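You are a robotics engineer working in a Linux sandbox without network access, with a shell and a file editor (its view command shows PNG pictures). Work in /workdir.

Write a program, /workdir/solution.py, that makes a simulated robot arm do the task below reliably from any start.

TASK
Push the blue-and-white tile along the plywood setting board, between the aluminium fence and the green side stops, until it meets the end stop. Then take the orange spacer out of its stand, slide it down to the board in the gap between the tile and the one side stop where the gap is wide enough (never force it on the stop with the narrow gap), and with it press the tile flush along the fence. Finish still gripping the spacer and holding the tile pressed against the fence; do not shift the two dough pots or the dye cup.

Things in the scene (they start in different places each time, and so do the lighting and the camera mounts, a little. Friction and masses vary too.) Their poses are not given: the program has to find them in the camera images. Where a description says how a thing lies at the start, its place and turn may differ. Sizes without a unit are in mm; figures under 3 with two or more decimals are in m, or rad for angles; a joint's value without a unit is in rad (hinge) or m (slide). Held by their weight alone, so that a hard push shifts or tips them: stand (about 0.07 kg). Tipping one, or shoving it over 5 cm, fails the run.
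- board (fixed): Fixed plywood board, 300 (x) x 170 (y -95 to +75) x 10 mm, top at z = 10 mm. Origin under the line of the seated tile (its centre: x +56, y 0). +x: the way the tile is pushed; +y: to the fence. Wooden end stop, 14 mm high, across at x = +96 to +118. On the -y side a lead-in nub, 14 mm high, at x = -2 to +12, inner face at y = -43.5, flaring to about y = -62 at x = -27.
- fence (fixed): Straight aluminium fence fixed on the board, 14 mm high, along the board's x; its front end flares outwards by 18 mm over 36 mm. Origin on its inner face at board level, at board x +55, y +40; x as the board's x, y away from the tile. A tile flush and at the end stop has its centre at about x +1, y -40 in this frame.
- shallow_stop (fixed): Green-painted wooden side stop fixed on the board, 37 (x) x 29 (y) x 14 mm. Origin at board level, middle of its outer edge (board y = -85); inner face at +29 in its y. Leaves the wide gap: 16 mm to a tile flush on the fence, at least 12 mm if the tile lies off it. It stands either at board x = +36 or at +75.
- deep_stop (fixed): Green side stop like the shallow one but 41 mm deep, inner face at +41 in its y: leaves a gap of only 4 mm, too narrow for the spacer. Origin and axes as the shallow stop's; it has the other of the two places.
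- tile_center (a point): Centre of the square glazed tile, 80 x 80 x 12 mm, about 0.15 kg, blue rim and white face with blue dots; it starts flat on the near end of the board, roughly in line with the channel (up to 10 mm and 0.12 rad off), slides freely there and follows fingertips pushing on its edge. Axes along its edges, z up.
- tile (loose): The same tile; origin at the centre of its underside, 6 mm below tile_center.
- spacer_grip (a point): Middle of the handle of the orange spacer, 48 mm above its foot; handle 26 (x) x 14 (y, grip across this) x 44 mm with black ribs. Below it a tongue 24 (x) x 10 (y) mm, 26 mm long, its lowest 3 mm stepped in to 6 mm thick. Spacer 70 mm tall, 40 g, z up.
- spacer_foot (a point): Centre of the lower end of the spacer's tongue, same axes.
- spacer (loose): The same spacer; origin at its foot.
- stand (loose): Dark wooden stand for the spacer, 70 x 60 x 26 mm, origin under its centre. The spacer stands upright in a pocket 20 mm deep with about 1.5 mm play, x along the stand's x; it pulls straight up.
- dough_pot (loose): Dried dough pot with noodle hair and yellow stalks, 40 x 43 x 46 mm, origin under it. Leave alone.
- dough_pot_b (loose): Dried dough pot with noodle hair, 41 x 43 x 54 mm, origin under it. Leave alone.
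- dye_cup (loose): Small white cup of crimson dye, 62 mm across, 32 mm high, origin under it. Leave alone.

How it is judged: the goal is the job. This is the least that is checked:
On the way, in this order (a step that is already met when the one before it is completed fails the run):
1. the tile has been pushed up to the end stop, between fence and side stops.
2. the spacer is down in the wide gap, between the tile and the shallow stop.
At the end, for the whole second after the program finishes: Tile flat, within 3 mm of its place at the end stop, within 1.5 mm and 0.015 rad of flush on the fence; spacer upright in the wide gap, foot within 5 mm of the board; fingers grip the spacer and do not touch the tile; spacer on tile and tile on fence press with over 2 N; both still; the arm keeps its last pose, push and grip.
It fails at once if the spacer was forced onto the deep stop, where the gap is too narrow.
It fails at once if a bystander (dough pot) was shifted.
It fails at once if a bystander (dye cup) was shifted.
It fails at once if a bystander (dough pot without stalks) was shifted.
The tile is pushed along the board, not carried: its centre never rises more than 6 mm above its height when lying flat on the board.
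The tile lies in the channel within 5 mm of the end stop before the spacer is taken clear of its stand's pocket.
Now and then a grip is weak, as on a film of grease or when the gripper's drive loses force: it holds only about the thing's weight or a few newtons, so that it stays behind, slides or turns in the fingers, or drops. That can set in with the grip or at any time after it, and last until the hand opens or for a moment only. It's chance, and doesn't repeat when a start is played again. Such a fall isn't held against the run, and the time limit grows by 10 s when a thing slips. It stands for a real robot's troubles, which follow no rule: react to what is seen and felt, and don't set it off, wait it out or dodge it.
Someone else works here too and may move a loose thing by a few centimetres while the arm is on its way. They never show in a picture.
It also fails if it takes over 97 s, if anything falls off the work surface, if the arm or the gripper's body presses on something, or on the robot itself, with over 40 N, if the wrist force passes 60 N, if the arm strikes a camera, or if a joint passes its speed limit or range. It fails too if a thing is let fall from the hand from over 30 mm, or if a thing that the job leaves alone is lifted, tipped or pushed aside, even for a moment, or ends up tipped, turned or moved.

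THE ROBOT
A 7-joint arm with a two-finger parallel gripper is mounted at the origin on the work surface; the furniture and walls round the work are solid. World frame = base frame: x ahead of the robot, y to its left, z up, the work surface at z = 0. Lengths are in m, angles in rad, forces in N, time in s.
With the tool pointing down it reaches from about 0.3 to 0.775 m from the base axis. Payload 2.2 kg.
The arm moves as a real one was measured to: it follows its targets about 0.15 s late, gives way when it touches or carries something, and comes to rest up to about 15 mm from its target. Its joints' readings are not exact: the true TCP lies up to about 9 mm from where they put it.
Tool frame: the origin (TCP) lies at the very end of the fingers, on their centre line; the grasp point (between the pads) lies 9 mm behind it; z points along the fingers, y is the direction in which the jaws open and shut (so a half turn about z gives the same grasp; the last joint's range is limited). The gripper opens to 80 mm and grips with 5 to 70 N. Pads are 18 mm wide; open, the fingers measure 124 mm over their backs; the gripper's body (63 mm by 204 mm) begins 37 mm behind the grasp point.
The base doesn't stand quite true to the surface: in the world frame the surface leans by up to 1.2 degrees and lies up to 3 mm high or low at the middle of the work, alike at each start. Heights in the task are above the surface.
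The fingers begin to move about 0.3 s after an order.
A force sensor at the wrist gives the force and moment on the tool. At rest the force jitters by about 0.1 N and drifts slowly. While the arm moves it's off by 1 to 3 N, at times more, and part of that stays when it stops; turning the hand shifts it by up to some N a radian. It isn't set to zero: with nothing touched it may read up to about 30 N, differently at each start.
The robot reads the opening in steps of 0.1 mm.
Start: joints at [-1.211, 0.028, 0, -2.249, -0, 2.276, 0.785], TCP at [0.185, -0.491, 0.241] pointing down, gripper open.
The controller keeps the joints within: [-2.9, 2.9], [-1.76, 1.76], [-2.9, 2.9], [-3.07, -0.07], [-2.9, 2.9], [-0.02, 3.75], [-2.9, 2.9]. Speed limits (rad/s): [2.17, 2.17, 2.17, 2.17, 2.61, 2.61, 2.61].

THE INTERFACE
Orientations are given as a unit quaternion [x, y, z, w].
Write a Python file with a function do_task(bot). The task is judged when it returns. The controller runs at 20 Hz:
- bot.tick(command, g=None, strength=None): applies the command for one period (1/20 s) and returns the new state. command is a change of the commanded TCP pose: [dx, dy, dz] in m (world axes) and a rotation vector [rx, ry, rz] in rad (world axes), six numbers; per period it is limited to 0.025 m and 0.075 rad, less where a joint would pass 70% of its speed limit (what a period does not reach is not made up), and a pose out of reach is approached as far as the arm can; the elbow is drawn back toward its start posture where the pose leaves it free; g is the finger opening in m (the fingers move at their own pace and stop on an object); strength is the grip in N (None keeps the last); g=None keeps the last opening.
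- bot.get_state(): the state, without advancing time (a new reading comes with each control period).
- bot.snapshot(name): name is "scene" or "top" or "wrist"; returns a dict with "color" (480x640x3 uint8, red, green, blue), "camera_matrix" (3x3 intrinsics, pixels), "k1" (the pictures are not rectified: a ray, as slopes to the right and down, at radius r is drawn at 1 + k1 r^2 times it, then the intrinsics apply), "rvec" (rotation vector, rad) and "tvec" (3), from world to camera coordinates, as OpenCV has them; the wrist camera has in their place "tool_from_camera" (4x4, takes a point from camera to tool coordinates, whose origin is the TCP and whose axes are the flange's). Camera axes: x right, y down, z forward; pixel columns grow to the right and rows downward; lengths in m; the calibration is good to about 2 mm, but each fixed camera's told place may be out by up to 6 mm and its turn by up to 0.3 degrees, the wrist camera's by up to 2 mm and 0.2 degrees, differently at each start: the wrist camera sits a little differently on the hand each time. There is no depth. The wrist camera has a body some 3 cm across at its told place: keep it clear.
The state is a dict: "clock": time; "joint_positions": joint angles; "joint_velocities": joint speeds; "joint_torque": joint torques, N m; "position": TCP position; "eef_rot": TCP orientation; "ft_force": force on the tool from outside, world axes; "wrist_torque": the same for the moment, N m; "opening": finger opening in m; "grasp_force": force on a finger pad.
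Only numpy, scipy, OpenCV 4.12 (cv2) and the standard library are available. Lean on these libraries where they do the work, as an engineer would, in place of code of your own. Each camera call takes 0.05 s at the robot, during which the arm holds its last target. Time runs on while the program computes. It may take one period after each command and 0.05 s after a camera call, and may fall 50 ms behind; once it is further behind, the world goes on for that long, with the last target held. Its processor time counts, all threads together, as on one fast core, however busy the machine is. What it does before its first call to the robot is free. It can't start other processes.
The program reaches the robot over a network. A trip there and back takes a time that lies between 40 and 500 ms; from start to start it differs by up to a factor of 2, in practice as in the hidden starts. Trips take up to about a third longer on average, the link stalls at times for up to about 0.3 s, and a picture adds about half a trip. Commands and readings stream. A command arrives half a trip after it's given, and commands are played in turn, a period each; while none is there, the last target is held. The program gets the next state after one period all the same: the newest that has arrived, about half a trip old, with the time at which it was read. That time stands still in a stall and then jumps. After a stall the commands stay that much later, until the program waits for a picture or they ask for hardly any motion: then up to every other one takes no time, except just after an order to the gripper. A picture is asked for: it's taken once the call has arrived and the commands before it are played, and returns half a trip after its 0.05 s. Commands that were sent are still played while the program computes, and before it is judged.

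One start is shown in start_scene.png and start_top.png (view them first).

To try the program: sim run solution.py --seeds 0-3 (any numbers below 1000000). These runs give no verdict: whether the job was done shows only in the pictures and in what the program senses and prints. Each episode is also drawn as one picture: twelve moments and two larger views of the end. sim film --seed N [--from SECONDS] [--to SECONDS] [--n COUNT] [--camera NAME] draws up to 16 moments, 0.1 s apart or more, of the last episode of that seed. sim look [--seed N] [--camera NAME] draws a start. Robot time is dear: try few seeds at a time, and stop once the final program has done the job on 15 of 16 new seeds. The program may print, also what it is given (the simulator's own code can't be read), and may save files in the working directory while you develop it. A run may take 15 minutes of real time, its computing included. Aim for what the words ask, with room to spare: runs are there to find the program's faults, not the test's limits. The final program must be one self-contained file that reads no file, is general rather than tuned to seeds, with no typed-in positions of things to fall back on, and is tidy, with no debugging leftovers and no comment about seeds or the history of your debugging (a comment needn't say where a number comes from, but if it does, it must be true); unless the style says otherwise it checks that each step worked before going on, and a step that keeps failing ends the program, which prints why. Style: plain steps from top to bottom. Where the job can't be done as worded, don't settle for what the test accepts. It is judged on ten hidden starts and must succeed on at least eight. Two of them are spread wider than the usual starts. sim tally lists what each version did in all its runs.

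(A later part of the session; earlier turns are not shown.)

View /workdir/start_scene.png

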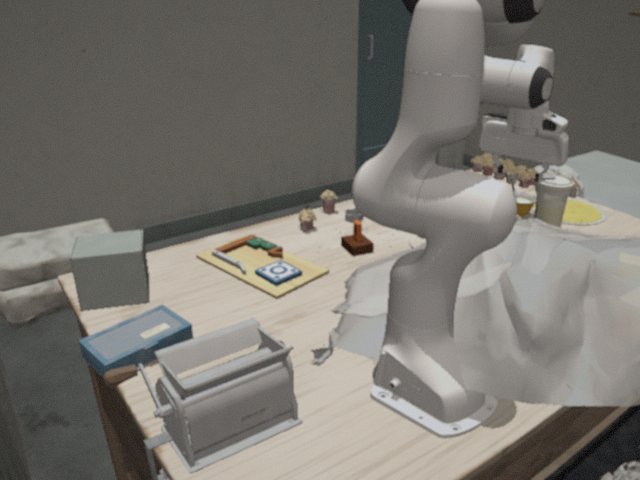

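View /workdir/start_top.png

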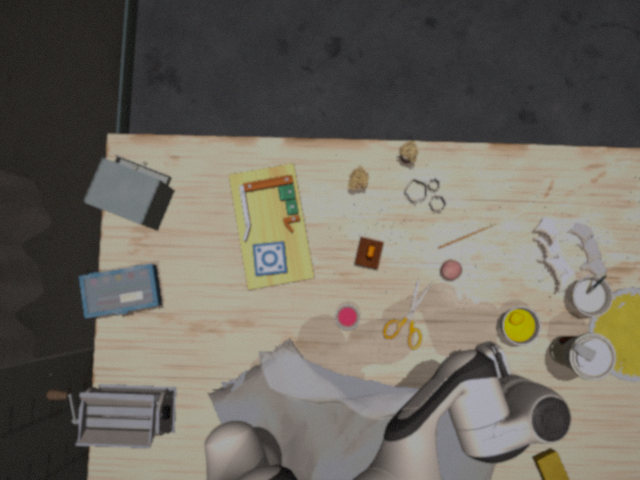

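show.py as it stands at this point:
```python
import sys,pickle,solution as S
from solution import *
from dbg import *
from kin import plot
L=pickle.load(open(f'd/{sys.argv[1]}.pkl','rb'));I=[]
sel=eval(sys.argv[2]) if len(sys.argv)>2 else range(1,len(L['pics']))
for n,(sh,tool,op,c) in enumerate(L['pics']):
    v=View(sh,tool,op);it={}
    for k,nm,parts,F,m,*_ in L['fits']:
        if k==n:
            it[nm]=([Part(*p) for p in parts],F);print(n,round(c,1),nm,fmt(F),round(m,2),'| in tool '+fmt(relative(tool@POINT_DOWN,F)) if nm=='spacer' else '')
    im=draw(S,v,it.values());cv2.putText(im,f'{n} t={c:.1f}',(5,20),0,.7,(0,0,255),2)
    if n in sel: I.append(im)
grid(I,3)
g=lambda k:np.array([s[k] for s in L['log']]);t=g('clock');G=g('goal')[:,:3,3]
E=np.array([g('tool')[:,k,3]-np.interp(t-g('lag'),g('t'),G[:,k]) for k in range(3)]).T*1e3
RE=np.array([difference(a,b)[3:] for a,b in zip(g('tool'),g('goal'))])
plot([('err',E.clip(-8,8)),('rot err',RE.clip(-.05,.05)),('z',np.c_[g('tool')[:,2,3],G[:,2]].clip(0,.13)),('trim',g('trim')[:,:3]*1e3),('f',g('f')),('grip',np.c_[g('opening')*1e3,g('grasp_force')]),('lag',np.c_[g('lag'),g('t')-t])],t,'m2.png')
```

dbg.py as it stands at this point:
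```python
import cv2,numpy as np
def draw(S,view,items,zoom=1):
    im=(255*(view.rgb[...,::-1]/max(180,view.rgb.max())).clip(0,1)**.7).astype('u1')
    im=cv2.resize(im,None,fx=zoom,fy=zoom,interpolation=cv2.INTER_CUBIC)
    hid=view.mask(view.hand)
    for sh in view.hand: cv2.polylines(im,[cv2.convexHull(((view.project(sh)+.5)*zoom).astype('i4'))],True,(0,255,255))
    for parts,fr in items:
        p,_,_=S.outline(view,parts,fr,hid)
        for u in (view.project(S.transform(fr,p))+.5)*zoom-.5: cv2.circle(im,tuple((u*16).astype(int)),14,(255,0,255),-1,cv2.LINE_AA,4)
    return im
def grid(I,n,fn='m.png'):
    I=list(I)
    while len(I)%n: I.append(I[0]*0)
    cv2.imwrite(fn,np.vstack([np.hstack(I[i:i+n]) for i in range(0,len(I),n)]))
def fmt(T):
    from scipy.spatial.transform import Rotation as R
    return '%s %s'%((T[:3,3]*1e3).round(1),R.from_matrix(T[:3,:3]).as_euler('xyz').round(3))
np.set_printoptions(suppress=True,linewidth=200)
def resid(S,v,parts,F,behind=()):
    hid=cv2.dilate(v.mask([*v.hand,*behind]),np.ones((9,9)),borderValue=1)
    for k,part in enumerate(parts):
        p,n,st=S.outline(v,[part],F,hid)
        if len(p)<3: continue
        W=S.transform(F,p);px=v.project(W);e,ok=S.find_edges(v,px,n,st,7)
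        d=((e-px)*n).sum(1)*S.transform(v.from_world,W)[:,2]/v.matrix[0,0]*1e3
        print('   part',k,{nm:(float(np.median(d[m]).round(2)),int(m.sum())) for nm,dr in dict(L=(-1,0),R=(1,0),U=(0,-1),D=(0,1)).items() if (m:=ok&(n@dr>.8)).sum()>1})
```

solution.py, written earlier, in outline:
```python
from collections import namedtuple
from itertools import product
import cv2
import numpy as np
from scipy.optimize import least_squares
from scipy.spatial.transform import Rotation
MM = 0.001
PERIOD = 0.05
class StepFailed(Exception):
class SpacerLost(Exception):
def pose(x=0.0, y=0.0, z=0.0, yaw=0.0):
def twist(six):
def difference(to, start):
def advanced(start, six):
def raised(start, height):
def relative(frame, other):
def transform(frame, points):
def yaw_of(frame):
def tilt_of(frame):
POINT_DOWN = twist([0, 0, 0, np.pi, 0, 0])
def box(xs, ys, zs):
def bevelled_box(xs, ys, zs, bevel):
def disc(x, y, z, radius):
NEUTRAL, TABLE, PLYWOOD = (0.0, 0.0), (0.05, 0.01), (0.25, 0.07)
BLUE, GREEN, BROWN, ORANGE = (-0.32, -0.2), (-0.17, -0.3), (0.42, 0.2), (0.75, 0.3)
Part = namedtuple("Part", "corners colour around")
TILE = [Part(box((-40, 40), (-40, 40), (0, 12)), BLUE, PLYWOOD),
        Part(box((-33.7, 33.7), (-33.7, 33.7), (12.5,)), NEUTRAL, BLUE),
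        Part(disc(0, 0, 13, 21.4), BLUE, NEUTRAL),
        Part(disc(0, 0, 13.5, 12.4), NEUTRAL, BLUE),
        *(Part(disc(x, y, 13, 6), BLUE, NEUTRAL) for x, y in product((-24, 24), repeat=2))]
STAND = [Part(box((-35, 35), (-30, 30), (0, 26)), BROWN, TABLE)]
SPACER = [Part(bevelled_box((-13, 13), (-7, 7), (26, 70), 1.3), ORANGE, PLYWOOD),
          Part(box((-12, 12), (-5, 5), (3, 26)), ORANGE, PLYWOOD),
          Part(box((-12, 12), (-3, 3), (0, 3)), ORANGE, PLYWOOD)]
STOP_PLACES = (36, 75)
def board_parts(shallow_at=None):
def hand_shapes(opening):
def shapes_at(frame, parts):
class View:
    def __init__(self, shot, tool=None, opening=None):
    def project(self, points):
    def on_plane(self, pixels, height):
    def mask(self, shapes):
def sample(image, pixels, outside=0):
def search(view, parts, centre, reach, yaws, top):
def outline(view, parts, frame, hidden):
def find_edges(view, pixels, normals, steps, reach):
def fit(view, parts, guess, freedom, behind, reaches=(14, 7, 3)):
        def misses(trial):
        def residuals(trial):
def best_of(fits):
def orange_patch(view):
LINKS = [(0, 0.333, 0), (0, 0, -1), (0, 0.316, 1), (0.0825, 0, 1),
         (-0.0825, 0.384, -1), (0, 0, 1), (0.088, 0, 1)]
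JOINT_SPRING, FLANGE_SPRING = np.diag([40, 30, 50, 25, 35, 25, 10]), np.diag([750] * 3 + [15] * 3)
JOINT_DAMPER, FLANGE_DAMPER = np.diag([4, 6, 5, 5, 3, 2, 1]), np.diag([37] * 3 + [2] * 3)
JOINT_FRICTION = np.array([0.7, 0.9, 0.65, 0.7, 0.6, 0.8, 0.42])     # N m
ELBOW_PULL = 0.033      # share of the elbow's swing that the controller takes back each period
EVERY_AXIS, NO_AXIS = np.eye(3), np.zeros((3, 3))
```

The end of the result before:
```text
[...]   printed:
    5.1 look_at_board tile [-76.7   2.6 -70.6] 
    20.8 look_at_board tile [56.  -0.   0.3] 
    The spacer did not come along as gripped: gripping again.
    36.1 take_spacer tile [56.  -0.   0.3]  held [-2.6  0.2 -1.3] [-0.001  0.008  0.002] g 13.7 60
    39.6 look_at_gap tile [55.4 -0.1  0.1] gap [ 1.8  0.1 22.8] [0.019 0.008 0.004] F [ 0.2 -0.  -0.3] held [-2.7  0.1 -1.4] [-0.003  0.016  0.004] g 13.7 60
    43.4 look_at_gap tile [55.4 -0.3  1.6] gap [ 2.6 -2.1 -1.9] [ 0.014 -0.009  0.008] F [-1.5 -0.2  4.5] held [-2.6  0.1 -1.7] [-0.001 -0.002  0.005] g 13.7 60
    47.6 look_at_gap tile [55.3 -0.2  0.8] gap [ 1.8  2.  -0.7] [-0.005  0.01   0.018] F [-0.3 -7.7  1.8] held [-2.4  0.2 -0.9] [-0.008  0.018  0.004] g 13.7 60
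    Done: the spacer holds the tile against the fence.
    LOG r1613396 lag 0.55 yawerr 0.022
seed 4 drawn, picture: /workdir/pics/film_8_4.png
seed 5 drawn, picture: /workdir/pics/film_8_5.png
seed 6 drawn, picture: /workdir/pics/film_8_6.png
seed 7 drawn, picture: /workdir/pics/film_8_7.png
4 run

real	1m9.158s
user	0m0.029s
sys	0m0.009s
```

```bash
cd /workdir; python3 show.py r1611015 "[1,4,5,6,7,3]"; cp m.png a.png;  python3 show.py r1613405 "[5,6,7]" | grep -E '^[5-7] .*spacer'; cp m.png b.png; python3 show.py r1613396 "[5,6,7,8,9,10]" | grep -E '^[5-7] .*spacer'; python3 -c "
import cv2,numpy as np
cv2.imwrite('m.png',np.vstack([cv2.imread(f) for f in ('a.png','b.png','m.png')]))"
```

View /workdir/m.png

View /workdir/m2.png

```text
0 0.3 board [503.  -38.7  10. ] [ 0.     0.    -0.212] 0.95 
0 0.3 stand [ 419.3 -201.4    0. ] [0.    0.    0.072] 1.0 
1 4.0 board [517.5 -43.1  12.6] [-0.009 -0.002 -0.184] 0.91 
1 4.0 tile [443.4 -35.7  11.8] [-0.009 -0.001 -0.136] 1.0 
2 6.2 board [516.1 -40.8  13.5] [-0.004 -0.002 -0.211] 0.97 
2 6.2 tile [443.  -31.6  12.6] [-0.005 -0.002 -0.161] 0.95 
3 16.3 board [517.4 -43.1  12.4] [-0.008 -0.001 -0.212] 0.93 
3 16.3 tile [572.2 -55.7  12.2] [-0.008 -0.001 -0.211] 0.95 
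4 18.9 stand [ 431.5 -208.4   -8.2] [ 0.    -0.     0.075] 0.56 
4 18.9 stand [ 432.4 -209.5    5.5] [-0.005  0.004  0.076] 1.0 
4 18.9 stand [ 435.7 -211.9  -25. ] [ 0.    -0.001  1.647] 0.9 
4 18.9 spacer [ 432.4 -210.1   11.5] [-0.03  -0.003  0.092] 0.66 | in tool [  17.3   -9.2 -114.1] [-0.029  0.002  0.029]
5 20.3 stand [ 426.9 -208.5    6.1] [-0.005  0.004  0.076] 0.79 
5 20.3 stand [ 426.9 -208.5    6.1] [-0.005  0.005  0.076] 0.79 
5 20.3 stand [ 427.3 -209.7  -19.1] [0.005 0.005 1.646] 0.84 
5 20.3 spacer [ 427.4 -210.6  -13. ] [-0.002 -0.044  1.628] 0.38 | in tool [  -1.5    1.1 -104.4] [-0.004 -0.048  1.541]
6 23.8 stand [ 418.7 -198.8  -15.4] [0.005 0.003 1.642] 0.67 
6 23.8 stand [ 416.6 -162.7  -25.3] [-0.007  0.006  0.229] 0.32 
6 23.8 stand [ 417.8 -171.1   -0.9] [0.006 0.003 1.984] 0.23 
6 23.8 spacer [ 419.4 -198.2   -9.4] [0.042 0.046 1.727] 0.39 | in tool [ -8.2  -6.7 -79.3] [ 0.039  0.047 -3.04 ]
7 25.3 stand [ 419.  -201.4  -15.1] [0.003 0.005 1.644] 0.72 
7 25.3 stand [ 430.4 -204.1    5.8] [ 0.006 -0.005 -3.065] 0.76 
7 25.3 stand [ 437.  -197.4   -3.7] [-0.004 -0.001 -1.489] 0.67 
7 25.3 spacer [ 430.6 -204.    11.7] [-0.049  0.002 -3.072] 0.64 | in tool [ 15.4   8.  -61.7] [-0.049  0.003 -1.654]
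5 23.9 spacer [ 450.5 -187.9   11.4] [-0.011  0.021  0.318] 0.62 | in tool [  3.8   3.1 -79.1] [-0.009  0.02  -0.015]
6 27.9 spacer [ 445.5 -190.2    9.4] [-0.002  0.027  0.32 ] 0.82 | in tool [ -6.3  -1.4 -50.9] [-0.004  0.03   0.003]
7 32.2 spacer [ 447.4 -189.4   22.4] [ 0.002 -0.005  0.321] 0.9 | in tool [ -4.5  -1.3 -38.3] [ 0.001 -0.003  0.003]
5 25.6 spacer [ 433.3 -195.6   13.1] [-0.015  0.011 -0.17 ] 0.8 | in tool [  2.3   0.9 -81.9] [-0.012  0.012 -0.016]
6 30.1 spacer [ 431.8 -194.    22.7] [ 0.001 -0.023 -0.167] 0.74 | in tool [ -2.5   0.1 -39.9] [-0.002 -0.02   0.003]
6 30.1 spacer [ 431.8 -194.    22.7] [ 0.001 -0.023 -0.167] 0.74 | in tool [ -2.5   0.1 -39.9] [-0.002 -0.02   0.003]
6 30.1 spacer [ 441.  -195.4   21.1] [ 0.005 -0.256 -0.167] 0.67 | in tool [  6.8   0.3 -41.6] [ 0.002 -0.253  0.004]
6 30.1 spacer [ 421.9 -192.6   12.9] [-0.003  0.171 -0.169] 0.76 | in tool [-12.6  -0.2 -49.7] [-0.006  0.174  0.001]
6 30.1 spacer [ 451.2 -197.1   22.4] [ 0.006 -0.489 -0.167] 0.57 | in tool [ 17.2   0.4 -40.3] [ 0.003 -0.486  0.005]
6 30.1 spacer [ 409.3 -190.4   17.2] [-0.004  0.438 -0.168] 0.65 | in tool [-25.3  -0.2 -45.4] [-0.007  0.441  0.001]
6 30.1 spacer [ 427.9 -193.5   11.8] [-0.002  0.05  -0.169] 0.87 | in tool [ -6.5  -0.1 -50.9] [-0.004  0.053  0.001]
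6 30.1 spacer [ 445.4 -196.2   12.9] [ 0.003 -0.279 -0.167] 0.7 | in tool [ 11.2   0.2 -49.8] [ 0.    -0.276  0.004]
6 30.1 spacer [ 422.  -192.5   12.2] [-0.001  0.172 -0.169] 0.83 | in tool [-12.5  -0.1 -50.4] [-0.004  0.175  0.001]
6 30.1 spacer [ 462.8 -199.3   22.8] [ 0.001 -0.602 -0.17 ] 0.57 | in tool [ 28.9   0.1 -39.9] [-0.002 -0.599  0.002]
6 30.1 spacer [ 408.5 -190.3   16. ] [-0.003  0.448 -0.168] 0.56 | in tool [-26.2  -0.2 -46.6] [-0.006  0.451  0.001]
6 30.1 spacer [ 433.7 -194.2   10.5] [ 0.005 -0.063 -0.167] 0.89 | in tool [ -0.7   0.2 -52.2] [ 0.003 -0.06   0.004]
6 30.1 spacer [ 459.2 -198.7   12.2] [ 0.002 -0.441 -0.17 ] 0.48 | in tool [ 25.3   0.1 -50.5] [-0.001 -0.438  0.001]
6 30.1 spacer [ 426.2 -193.1   11.1] [ 0.001  0.122 -0.167] 0.81 | in tool [ -8.2   0.  -51.5] [-0.002  0.125  0.003]
6 30.1 spacer [ 459.5 -198.7   10.5] [ 0.006 -0.498 -0.172] 0.46 | in tool [ 25.5   0.2 -52.3] [ 0.003 -0.495 -0.001]
6 30.1 spacer [ 406.4 -189.9   15.1] [-0.001  0.462 -0.17 ] 0.68 | in tool [-28.3  -0.2 -47.4] [-0.004  0.465 -0.001]
6 30.1 spacer [ 434.2 -194.2   28.2] [ 0.005 -0.076 -0.168] 0.63 | in tool [ -0.1   0.3 -34.5] [ 0.002 -0.073  0.003]
6 30.1 spacer [ 438.8 -195.2   36.6] [ 0.002 -0.233 -0.169] 0.62 | in tool [  4.6   0.2 -26.1] [-0.001 -0.23   0.002]
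6 30.1 spacer [ 426.  -193.1   30. ] [-0.     0.123 -0.167] 0.61 | in tool [ -8.4   0.1 -32.7] [-0.003  0.126  0.003]
6 30.1 spacer [ 447.8 -196.6   38.7] [ 0.005 -0.515 -0.169] 0.52 | in tool [ 13.8   0.3 -24. ] [ 0.002 -0.512  0.003]
6 30.1 spacer [ 418.1 -191.6   39.3] [ 0.001  0.489 -0.169] 0.56 | in tool [-16.4   0.2 -23.3] [-0.002  0.492  0.   ]
7 35.3 spacer [ 430.6 -193.9   25.9] [ 0.001  0.008 -0.168] 0.96 | in tool [ -3.    0.1 -36.3] [-0.001  0.008  0.002]
```

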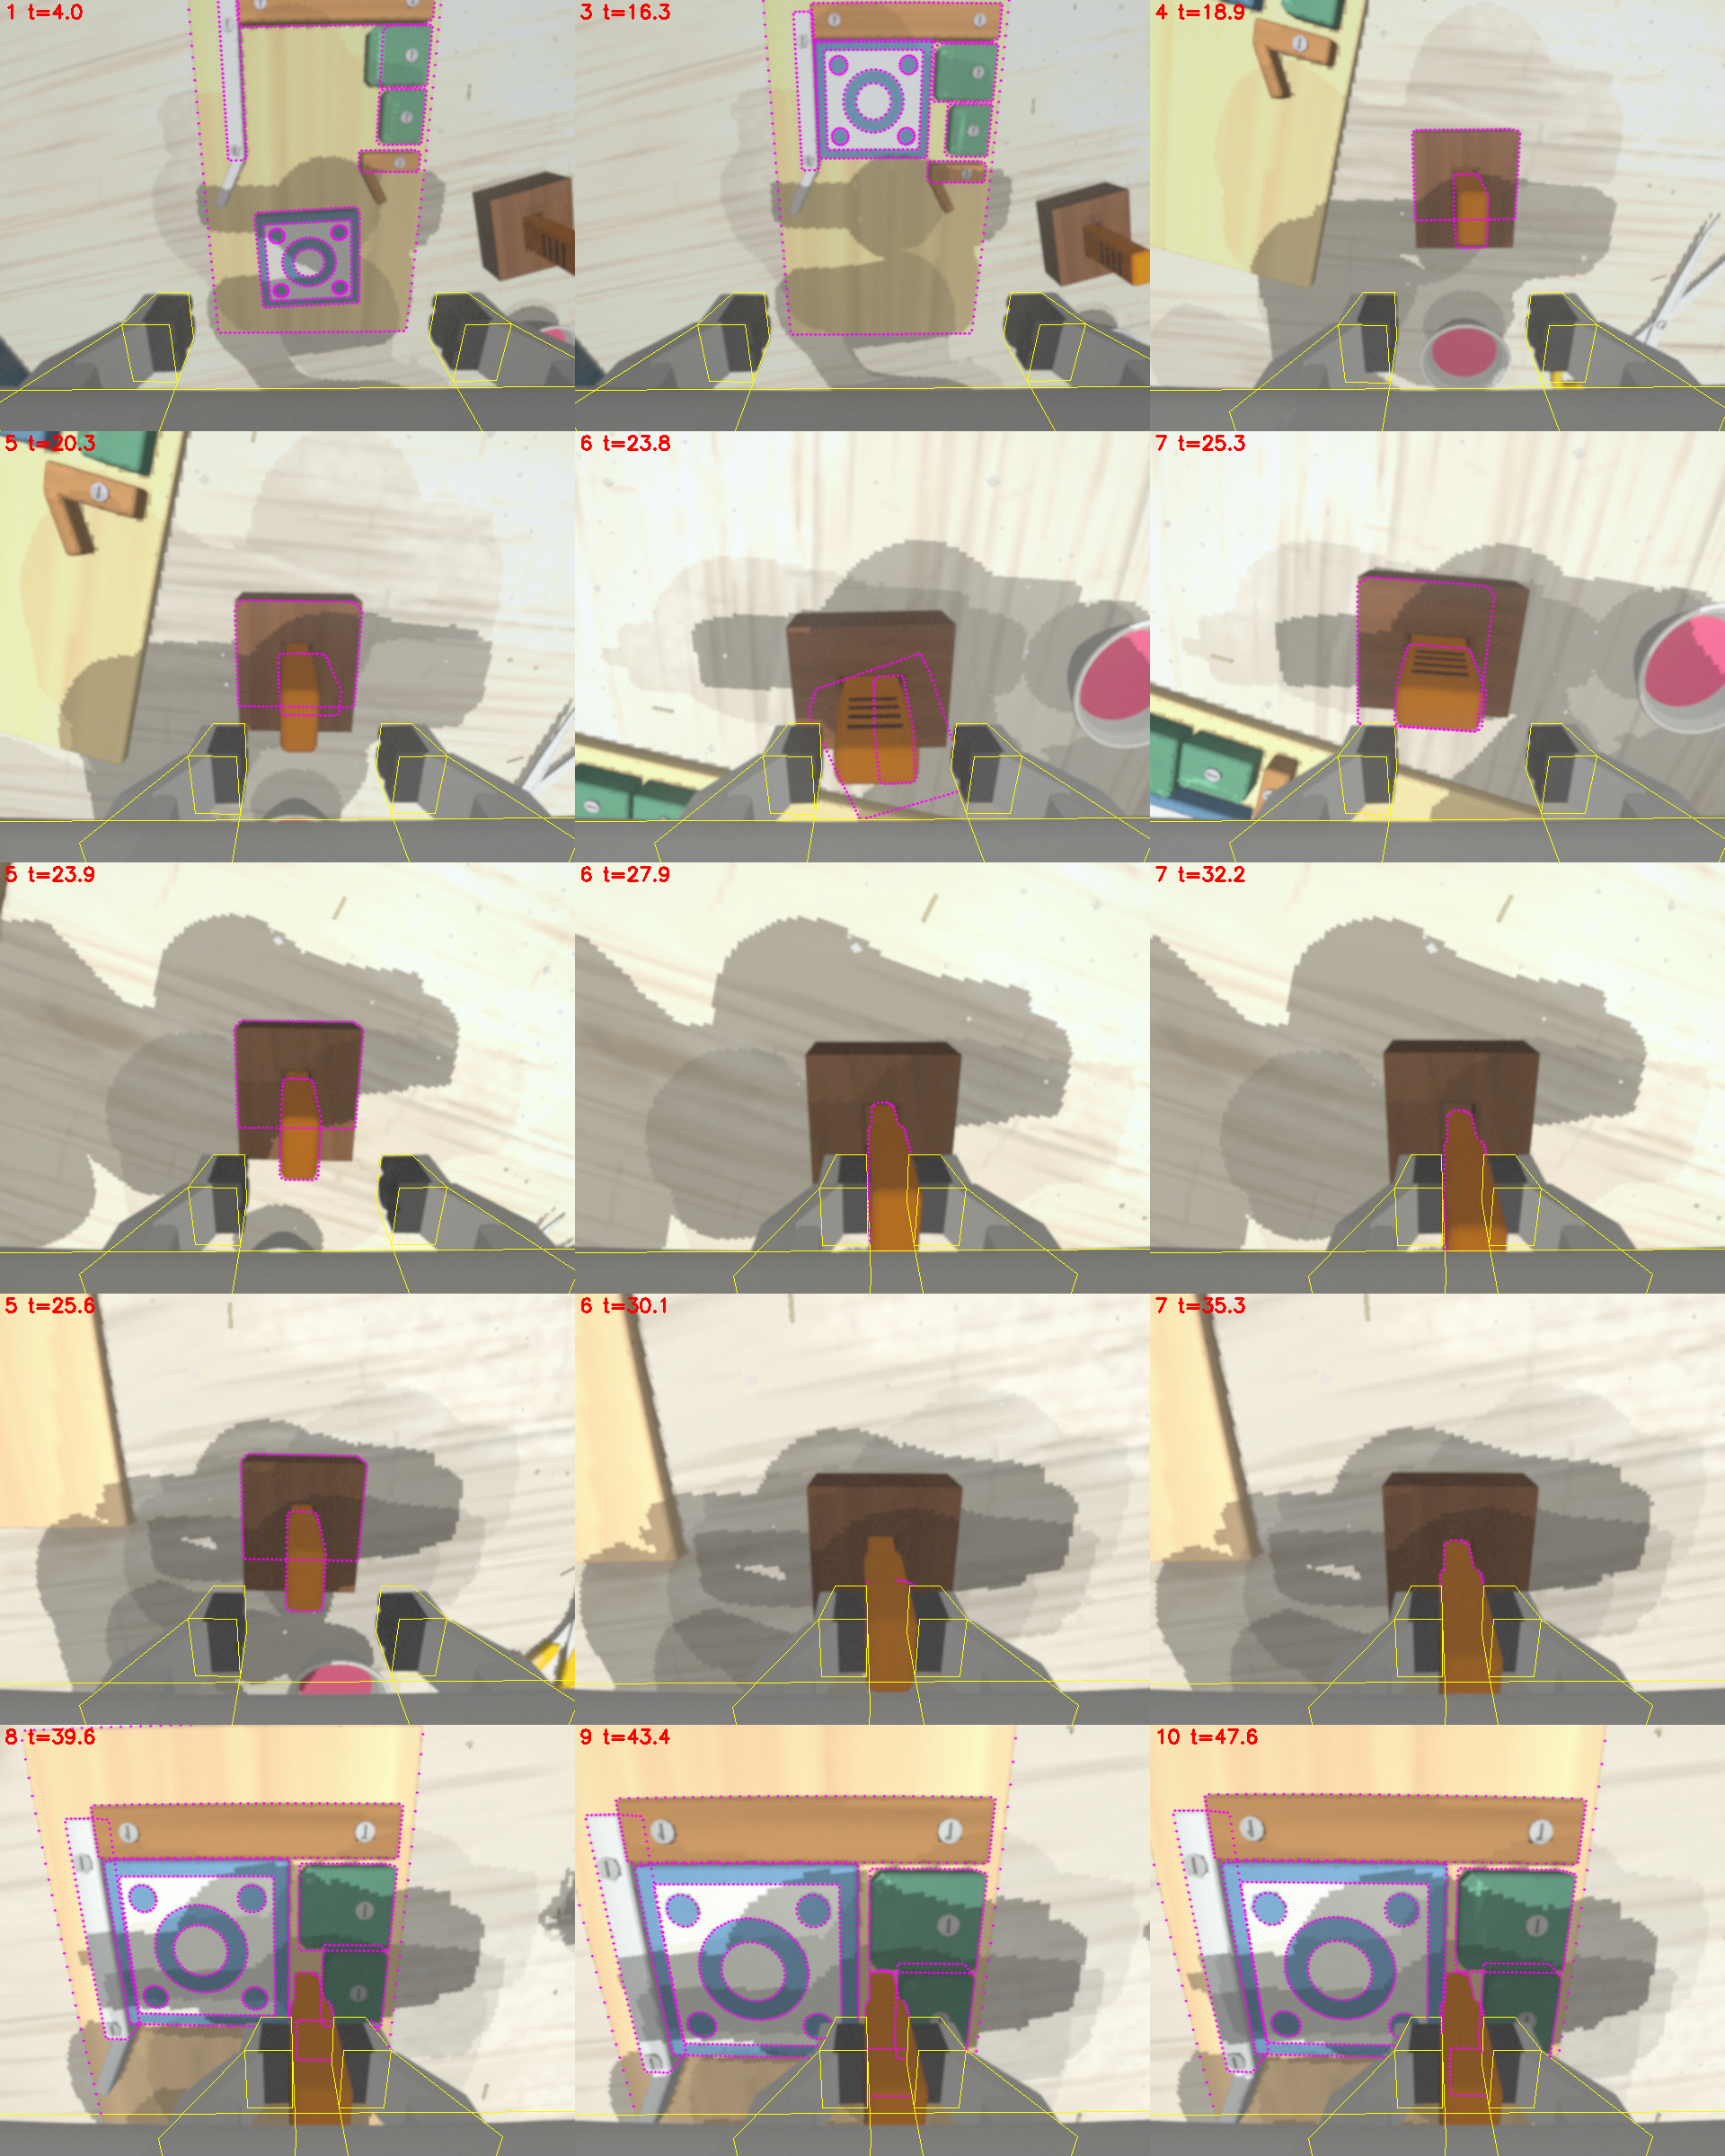

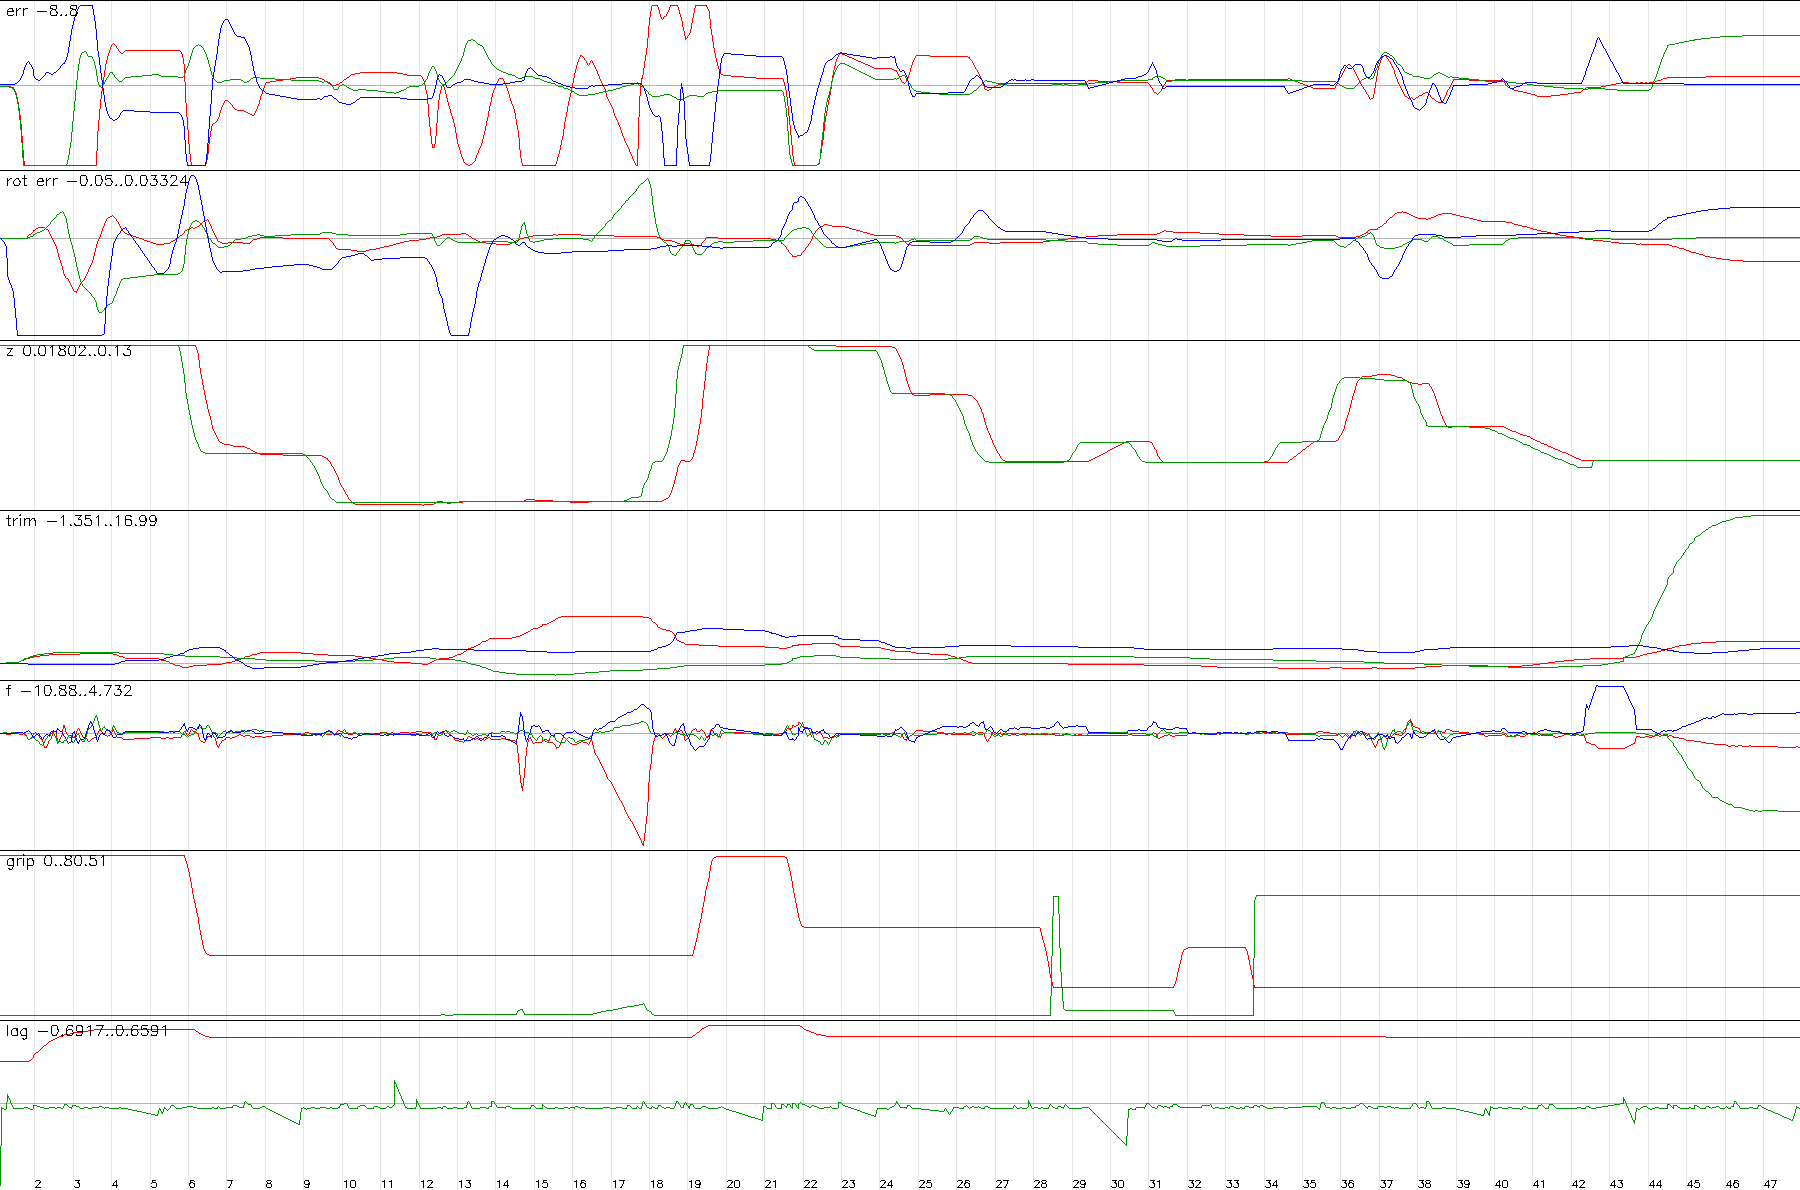

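```bash
cd /workdir; cat > t10.py <<'E'
import sys,pickle,time,solution as S
from solution import *
from dbg import *
I=[]
for r,ns in (('r1611015',(4,5)),('r1613405',(5,)),('r1612113',(4,5)),('r1613396',(5,))):
    L=pickle.load(open(f'd/{r}.pkl','rb'))
    for n in ns:
        v=View(*L['pics'][n][:3]);f=[f for f in L['fits'] if f[0]==n and f[1]=='stand'][1];print(r,n,fmt(f[3]),f[4]);resid(S,v,STAND,f[3]);I.append(draw(S,v,[(STAND,f[3])]))
        print('   ',[sample(v.colour,v.project(transform(f[3],[[p]])))[0,0].round(2) for p in ((0,0,.076),(.013,0,.05),(.02,.02,.026))])
    for f in L['fits']:
        if f[1]=='board' and f[0]>2:
            v=View(*L['pics'][f[0]][:3]);print(r,f[0],fmt(f[3]),round(f[4],2),'tool',fmt(relative(f[3],v.tool@POINT_DOWN)),sample(v.colour,v.project(transform(f[3],[[(.107,-.02,.014)]])))[0,0].round(2))
    g=[(round(s['clock'],2),round(s['grasp_force'],1)) for s in L['log']];print([b for a,b in zip(g,g[1:]) if abs(a[1]-b[1])>3])
grid(I,3)
E
python3 t10.py
```

View /workdir/m.png

```text
r1611015 4 [ 432.4 -209.5    5.5] [-0.005  0.004  0.076] 1.0
   part 0 {'L': (0.02, 26), 'R': (0.01, 26), 'U': (-0.07, 23), 'D': (-0.07, 22)}
    [array([0.73, 0.3 ], dtype=float32), array([0.58, 0.28], dtype=float32), array([0.34, 0.18], dtype=float32)]
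r1611015 5 [ 426.9 -208.5    6.1] [-0.005  0.005  0.076] 0.7894736842105263
   part 0 {'L': (-0.02, 27), 'R': (-0.01, 27), 'U': (-0.0, 24), 'D': (-3.3, 19)}
    [array([0.73, 0.31], dtype=float32), array([0.61, 0.29], dtype=float32), array([0.37, 0.19], dtype=float32)]
r1611015 3 [517.4 -43.1  12.4] [-0.008 -0.001 -0.212] 0.93 tool [-13.8  -0.2 162.7] [-0.002 -0.003 -0.006] [0.42 0.18]
[(13.76, 0.4)]
r1613405 5 [ 450.9 -188.     5.5] [-0.011  0.005  0.322] 1.0
   part 0 {'L': (-0.0, 27), 'R': (-0.0, 29), 'U': (-0.02, 25), 'D': (0.01, 16)}
    [array([0.81, 0.33], dtype=float32), array([0.69, 0.31], dtype=float32), array([0.38, 0.19], dtype=float32)]
r1613405 3 [594.2  70.3  11.5] [-0.009 -0.001 -0.107] 0.94 tool [-14.3   2.2 162.9] [-0.001 -0.003  0.001] [0.49 0.2 ]
r1613405 8 [592.1  70.5  10. ] [-0.017 -0.007 -0.107] 0.71 tool [ 82.4 -46.1  62. ] [ 0.015  0.008 -0.001] [0.46 0.19]
r1613405 9 [592.   70.6  10.3] [-0.02  -0.007 -0.106] 0.72 tool [ 81.5 -47.8  60.1] [-0.006 -0.002 -0.009] [0.46 0.19]
r1613405 10 [592.   70.6  10.3] [-0.021 -0.007 -0.106] 0.71 tool [ 80.4 -47.   60.6] [-0.005 -0.001 -0.007] [0.44 0.19]
r1613405 11 [591.7  70.9  10.3] [-0.022 -0.007 -0.104] 0.74 tool [ 79.3 -46.8  34.7] [-0.004  0.001 -0.008] [0.44 0.19]
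r1613405 12 [591.7  71.4  10.3] [-0.021 -0.007 -0.104] 0.73 tool [ 79.  -44.6  34.8] [-0.005  0.001 -0.007] [0.43 0.19]
[(16.97, 0.0), (26.54, 56.2), (26.63, 59.9), (26.79, 8.0), (26.83, 2.1), (27.96, 60.0), (29.08, 1.4), (30.93, 60.0)]
r1612113 4 [ 489.1 -306.8    8.2] [-0.005  0.004  0.325] 1.0
   part 0 {'L': (0.02, 26), 'R': (0.03, 25), 'U': (-0.06, 23), 'D': (-0.02, 21)}
    [array([0.82, 0.25], dtype=float32), array([0.68, 0.31], dtype=float32), array([0.4 , 0.19], dtype=float32)]
r1612113 5 [ 489.2 -306.3    8.4] [-0.011  0.009  0.326] 1.0
   part 0 {'L': (0.01, 27), 'R': (0.01, 29), 'U': (-0.06, 27), 'D': (-0.06, 17)}
    [array([0.79, 0.32], dtype=float32), array([0.69, 0.32], dtype=float32), array([0.4, 0.2], dtype=float32)]
r1612113 3 [560.6   9.1  14.6] [-0.012  0.001 -0.058] 0.94 tool [-13.7   3.7 163.6] [-0.003  0.001 -0.   ] [0.45 0.17]
r1612113 7 [558.4   8.8  13.5] [-0.019 -0.004 -0.057] 0.72 tool [ 80.7 -46.8  61.7] [ 0.004 -0.008 -0.005] [0.44 0.18]
r1612113 8 [558.    9.1  13.5] [-0.021 -0.004 -0.055] 0.71 tool [ 81.2 -47.   35.2] [ 0.006 -0.007 -0.007] [0.43 0.17]
r1612113 9 [558.    9.5  13.5] [-0.02  -0.004 -0.055] 0.72 tool [ 81.2 -44.7  35.3] [-0.    -0.008 -0.005] [0.43 0.17]
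[(25.83, 60.0)]
r1613396 5 [ 433.4 -195.9    7.1] [-0.009  0.001 -0.172] 1.0
   part 0 {'L': (0.01, 27), 'R': (0.0, 29), 'U': (-0.03, 24), 'D': (-0.03, 21)}
    [array([0.69, 0.3 ], dtype=float32), array([0.68, 0.3 ], dtype=float32), array([0.37, 0.19], dtype=float32)]
r1613396 3 [607.1 -23.8  13.2] [-0.011  0.    -0.134] 0.93 tool [-10.7   2.4 164. ] [ 0.001 -0.002 -0.002] [0.46 0.19]
r1613396 8 [605.5 -23.3  12.5] [-0.022 -0.002 -0.134] 0.81 tool [ 40.9 -48.7  59.2] [ 0.022 -0.008 -0.   ] [0.46 0.19]
r1613396 9 [605.2 -22.7  12.8] [-0.027 -0.002 -0.135] 0.8 tool [ 40.9 -50.9  34.9] [ 0.015 -0.006  0.003] [0.46 0.2 ]
r1613396 10 [605.3 -22.   12.7] [-0.024 -0.002 -0.134] 0.78 tool [ 40.7 -46.   35.2] [ 0.003 -0.007  0.014] [0.45 0.2 ]
[(17.94, 2.1), (28.52, 59.9), (28.71, 25.3), (28.77, 3.2), (33.76, 57.3)]
```

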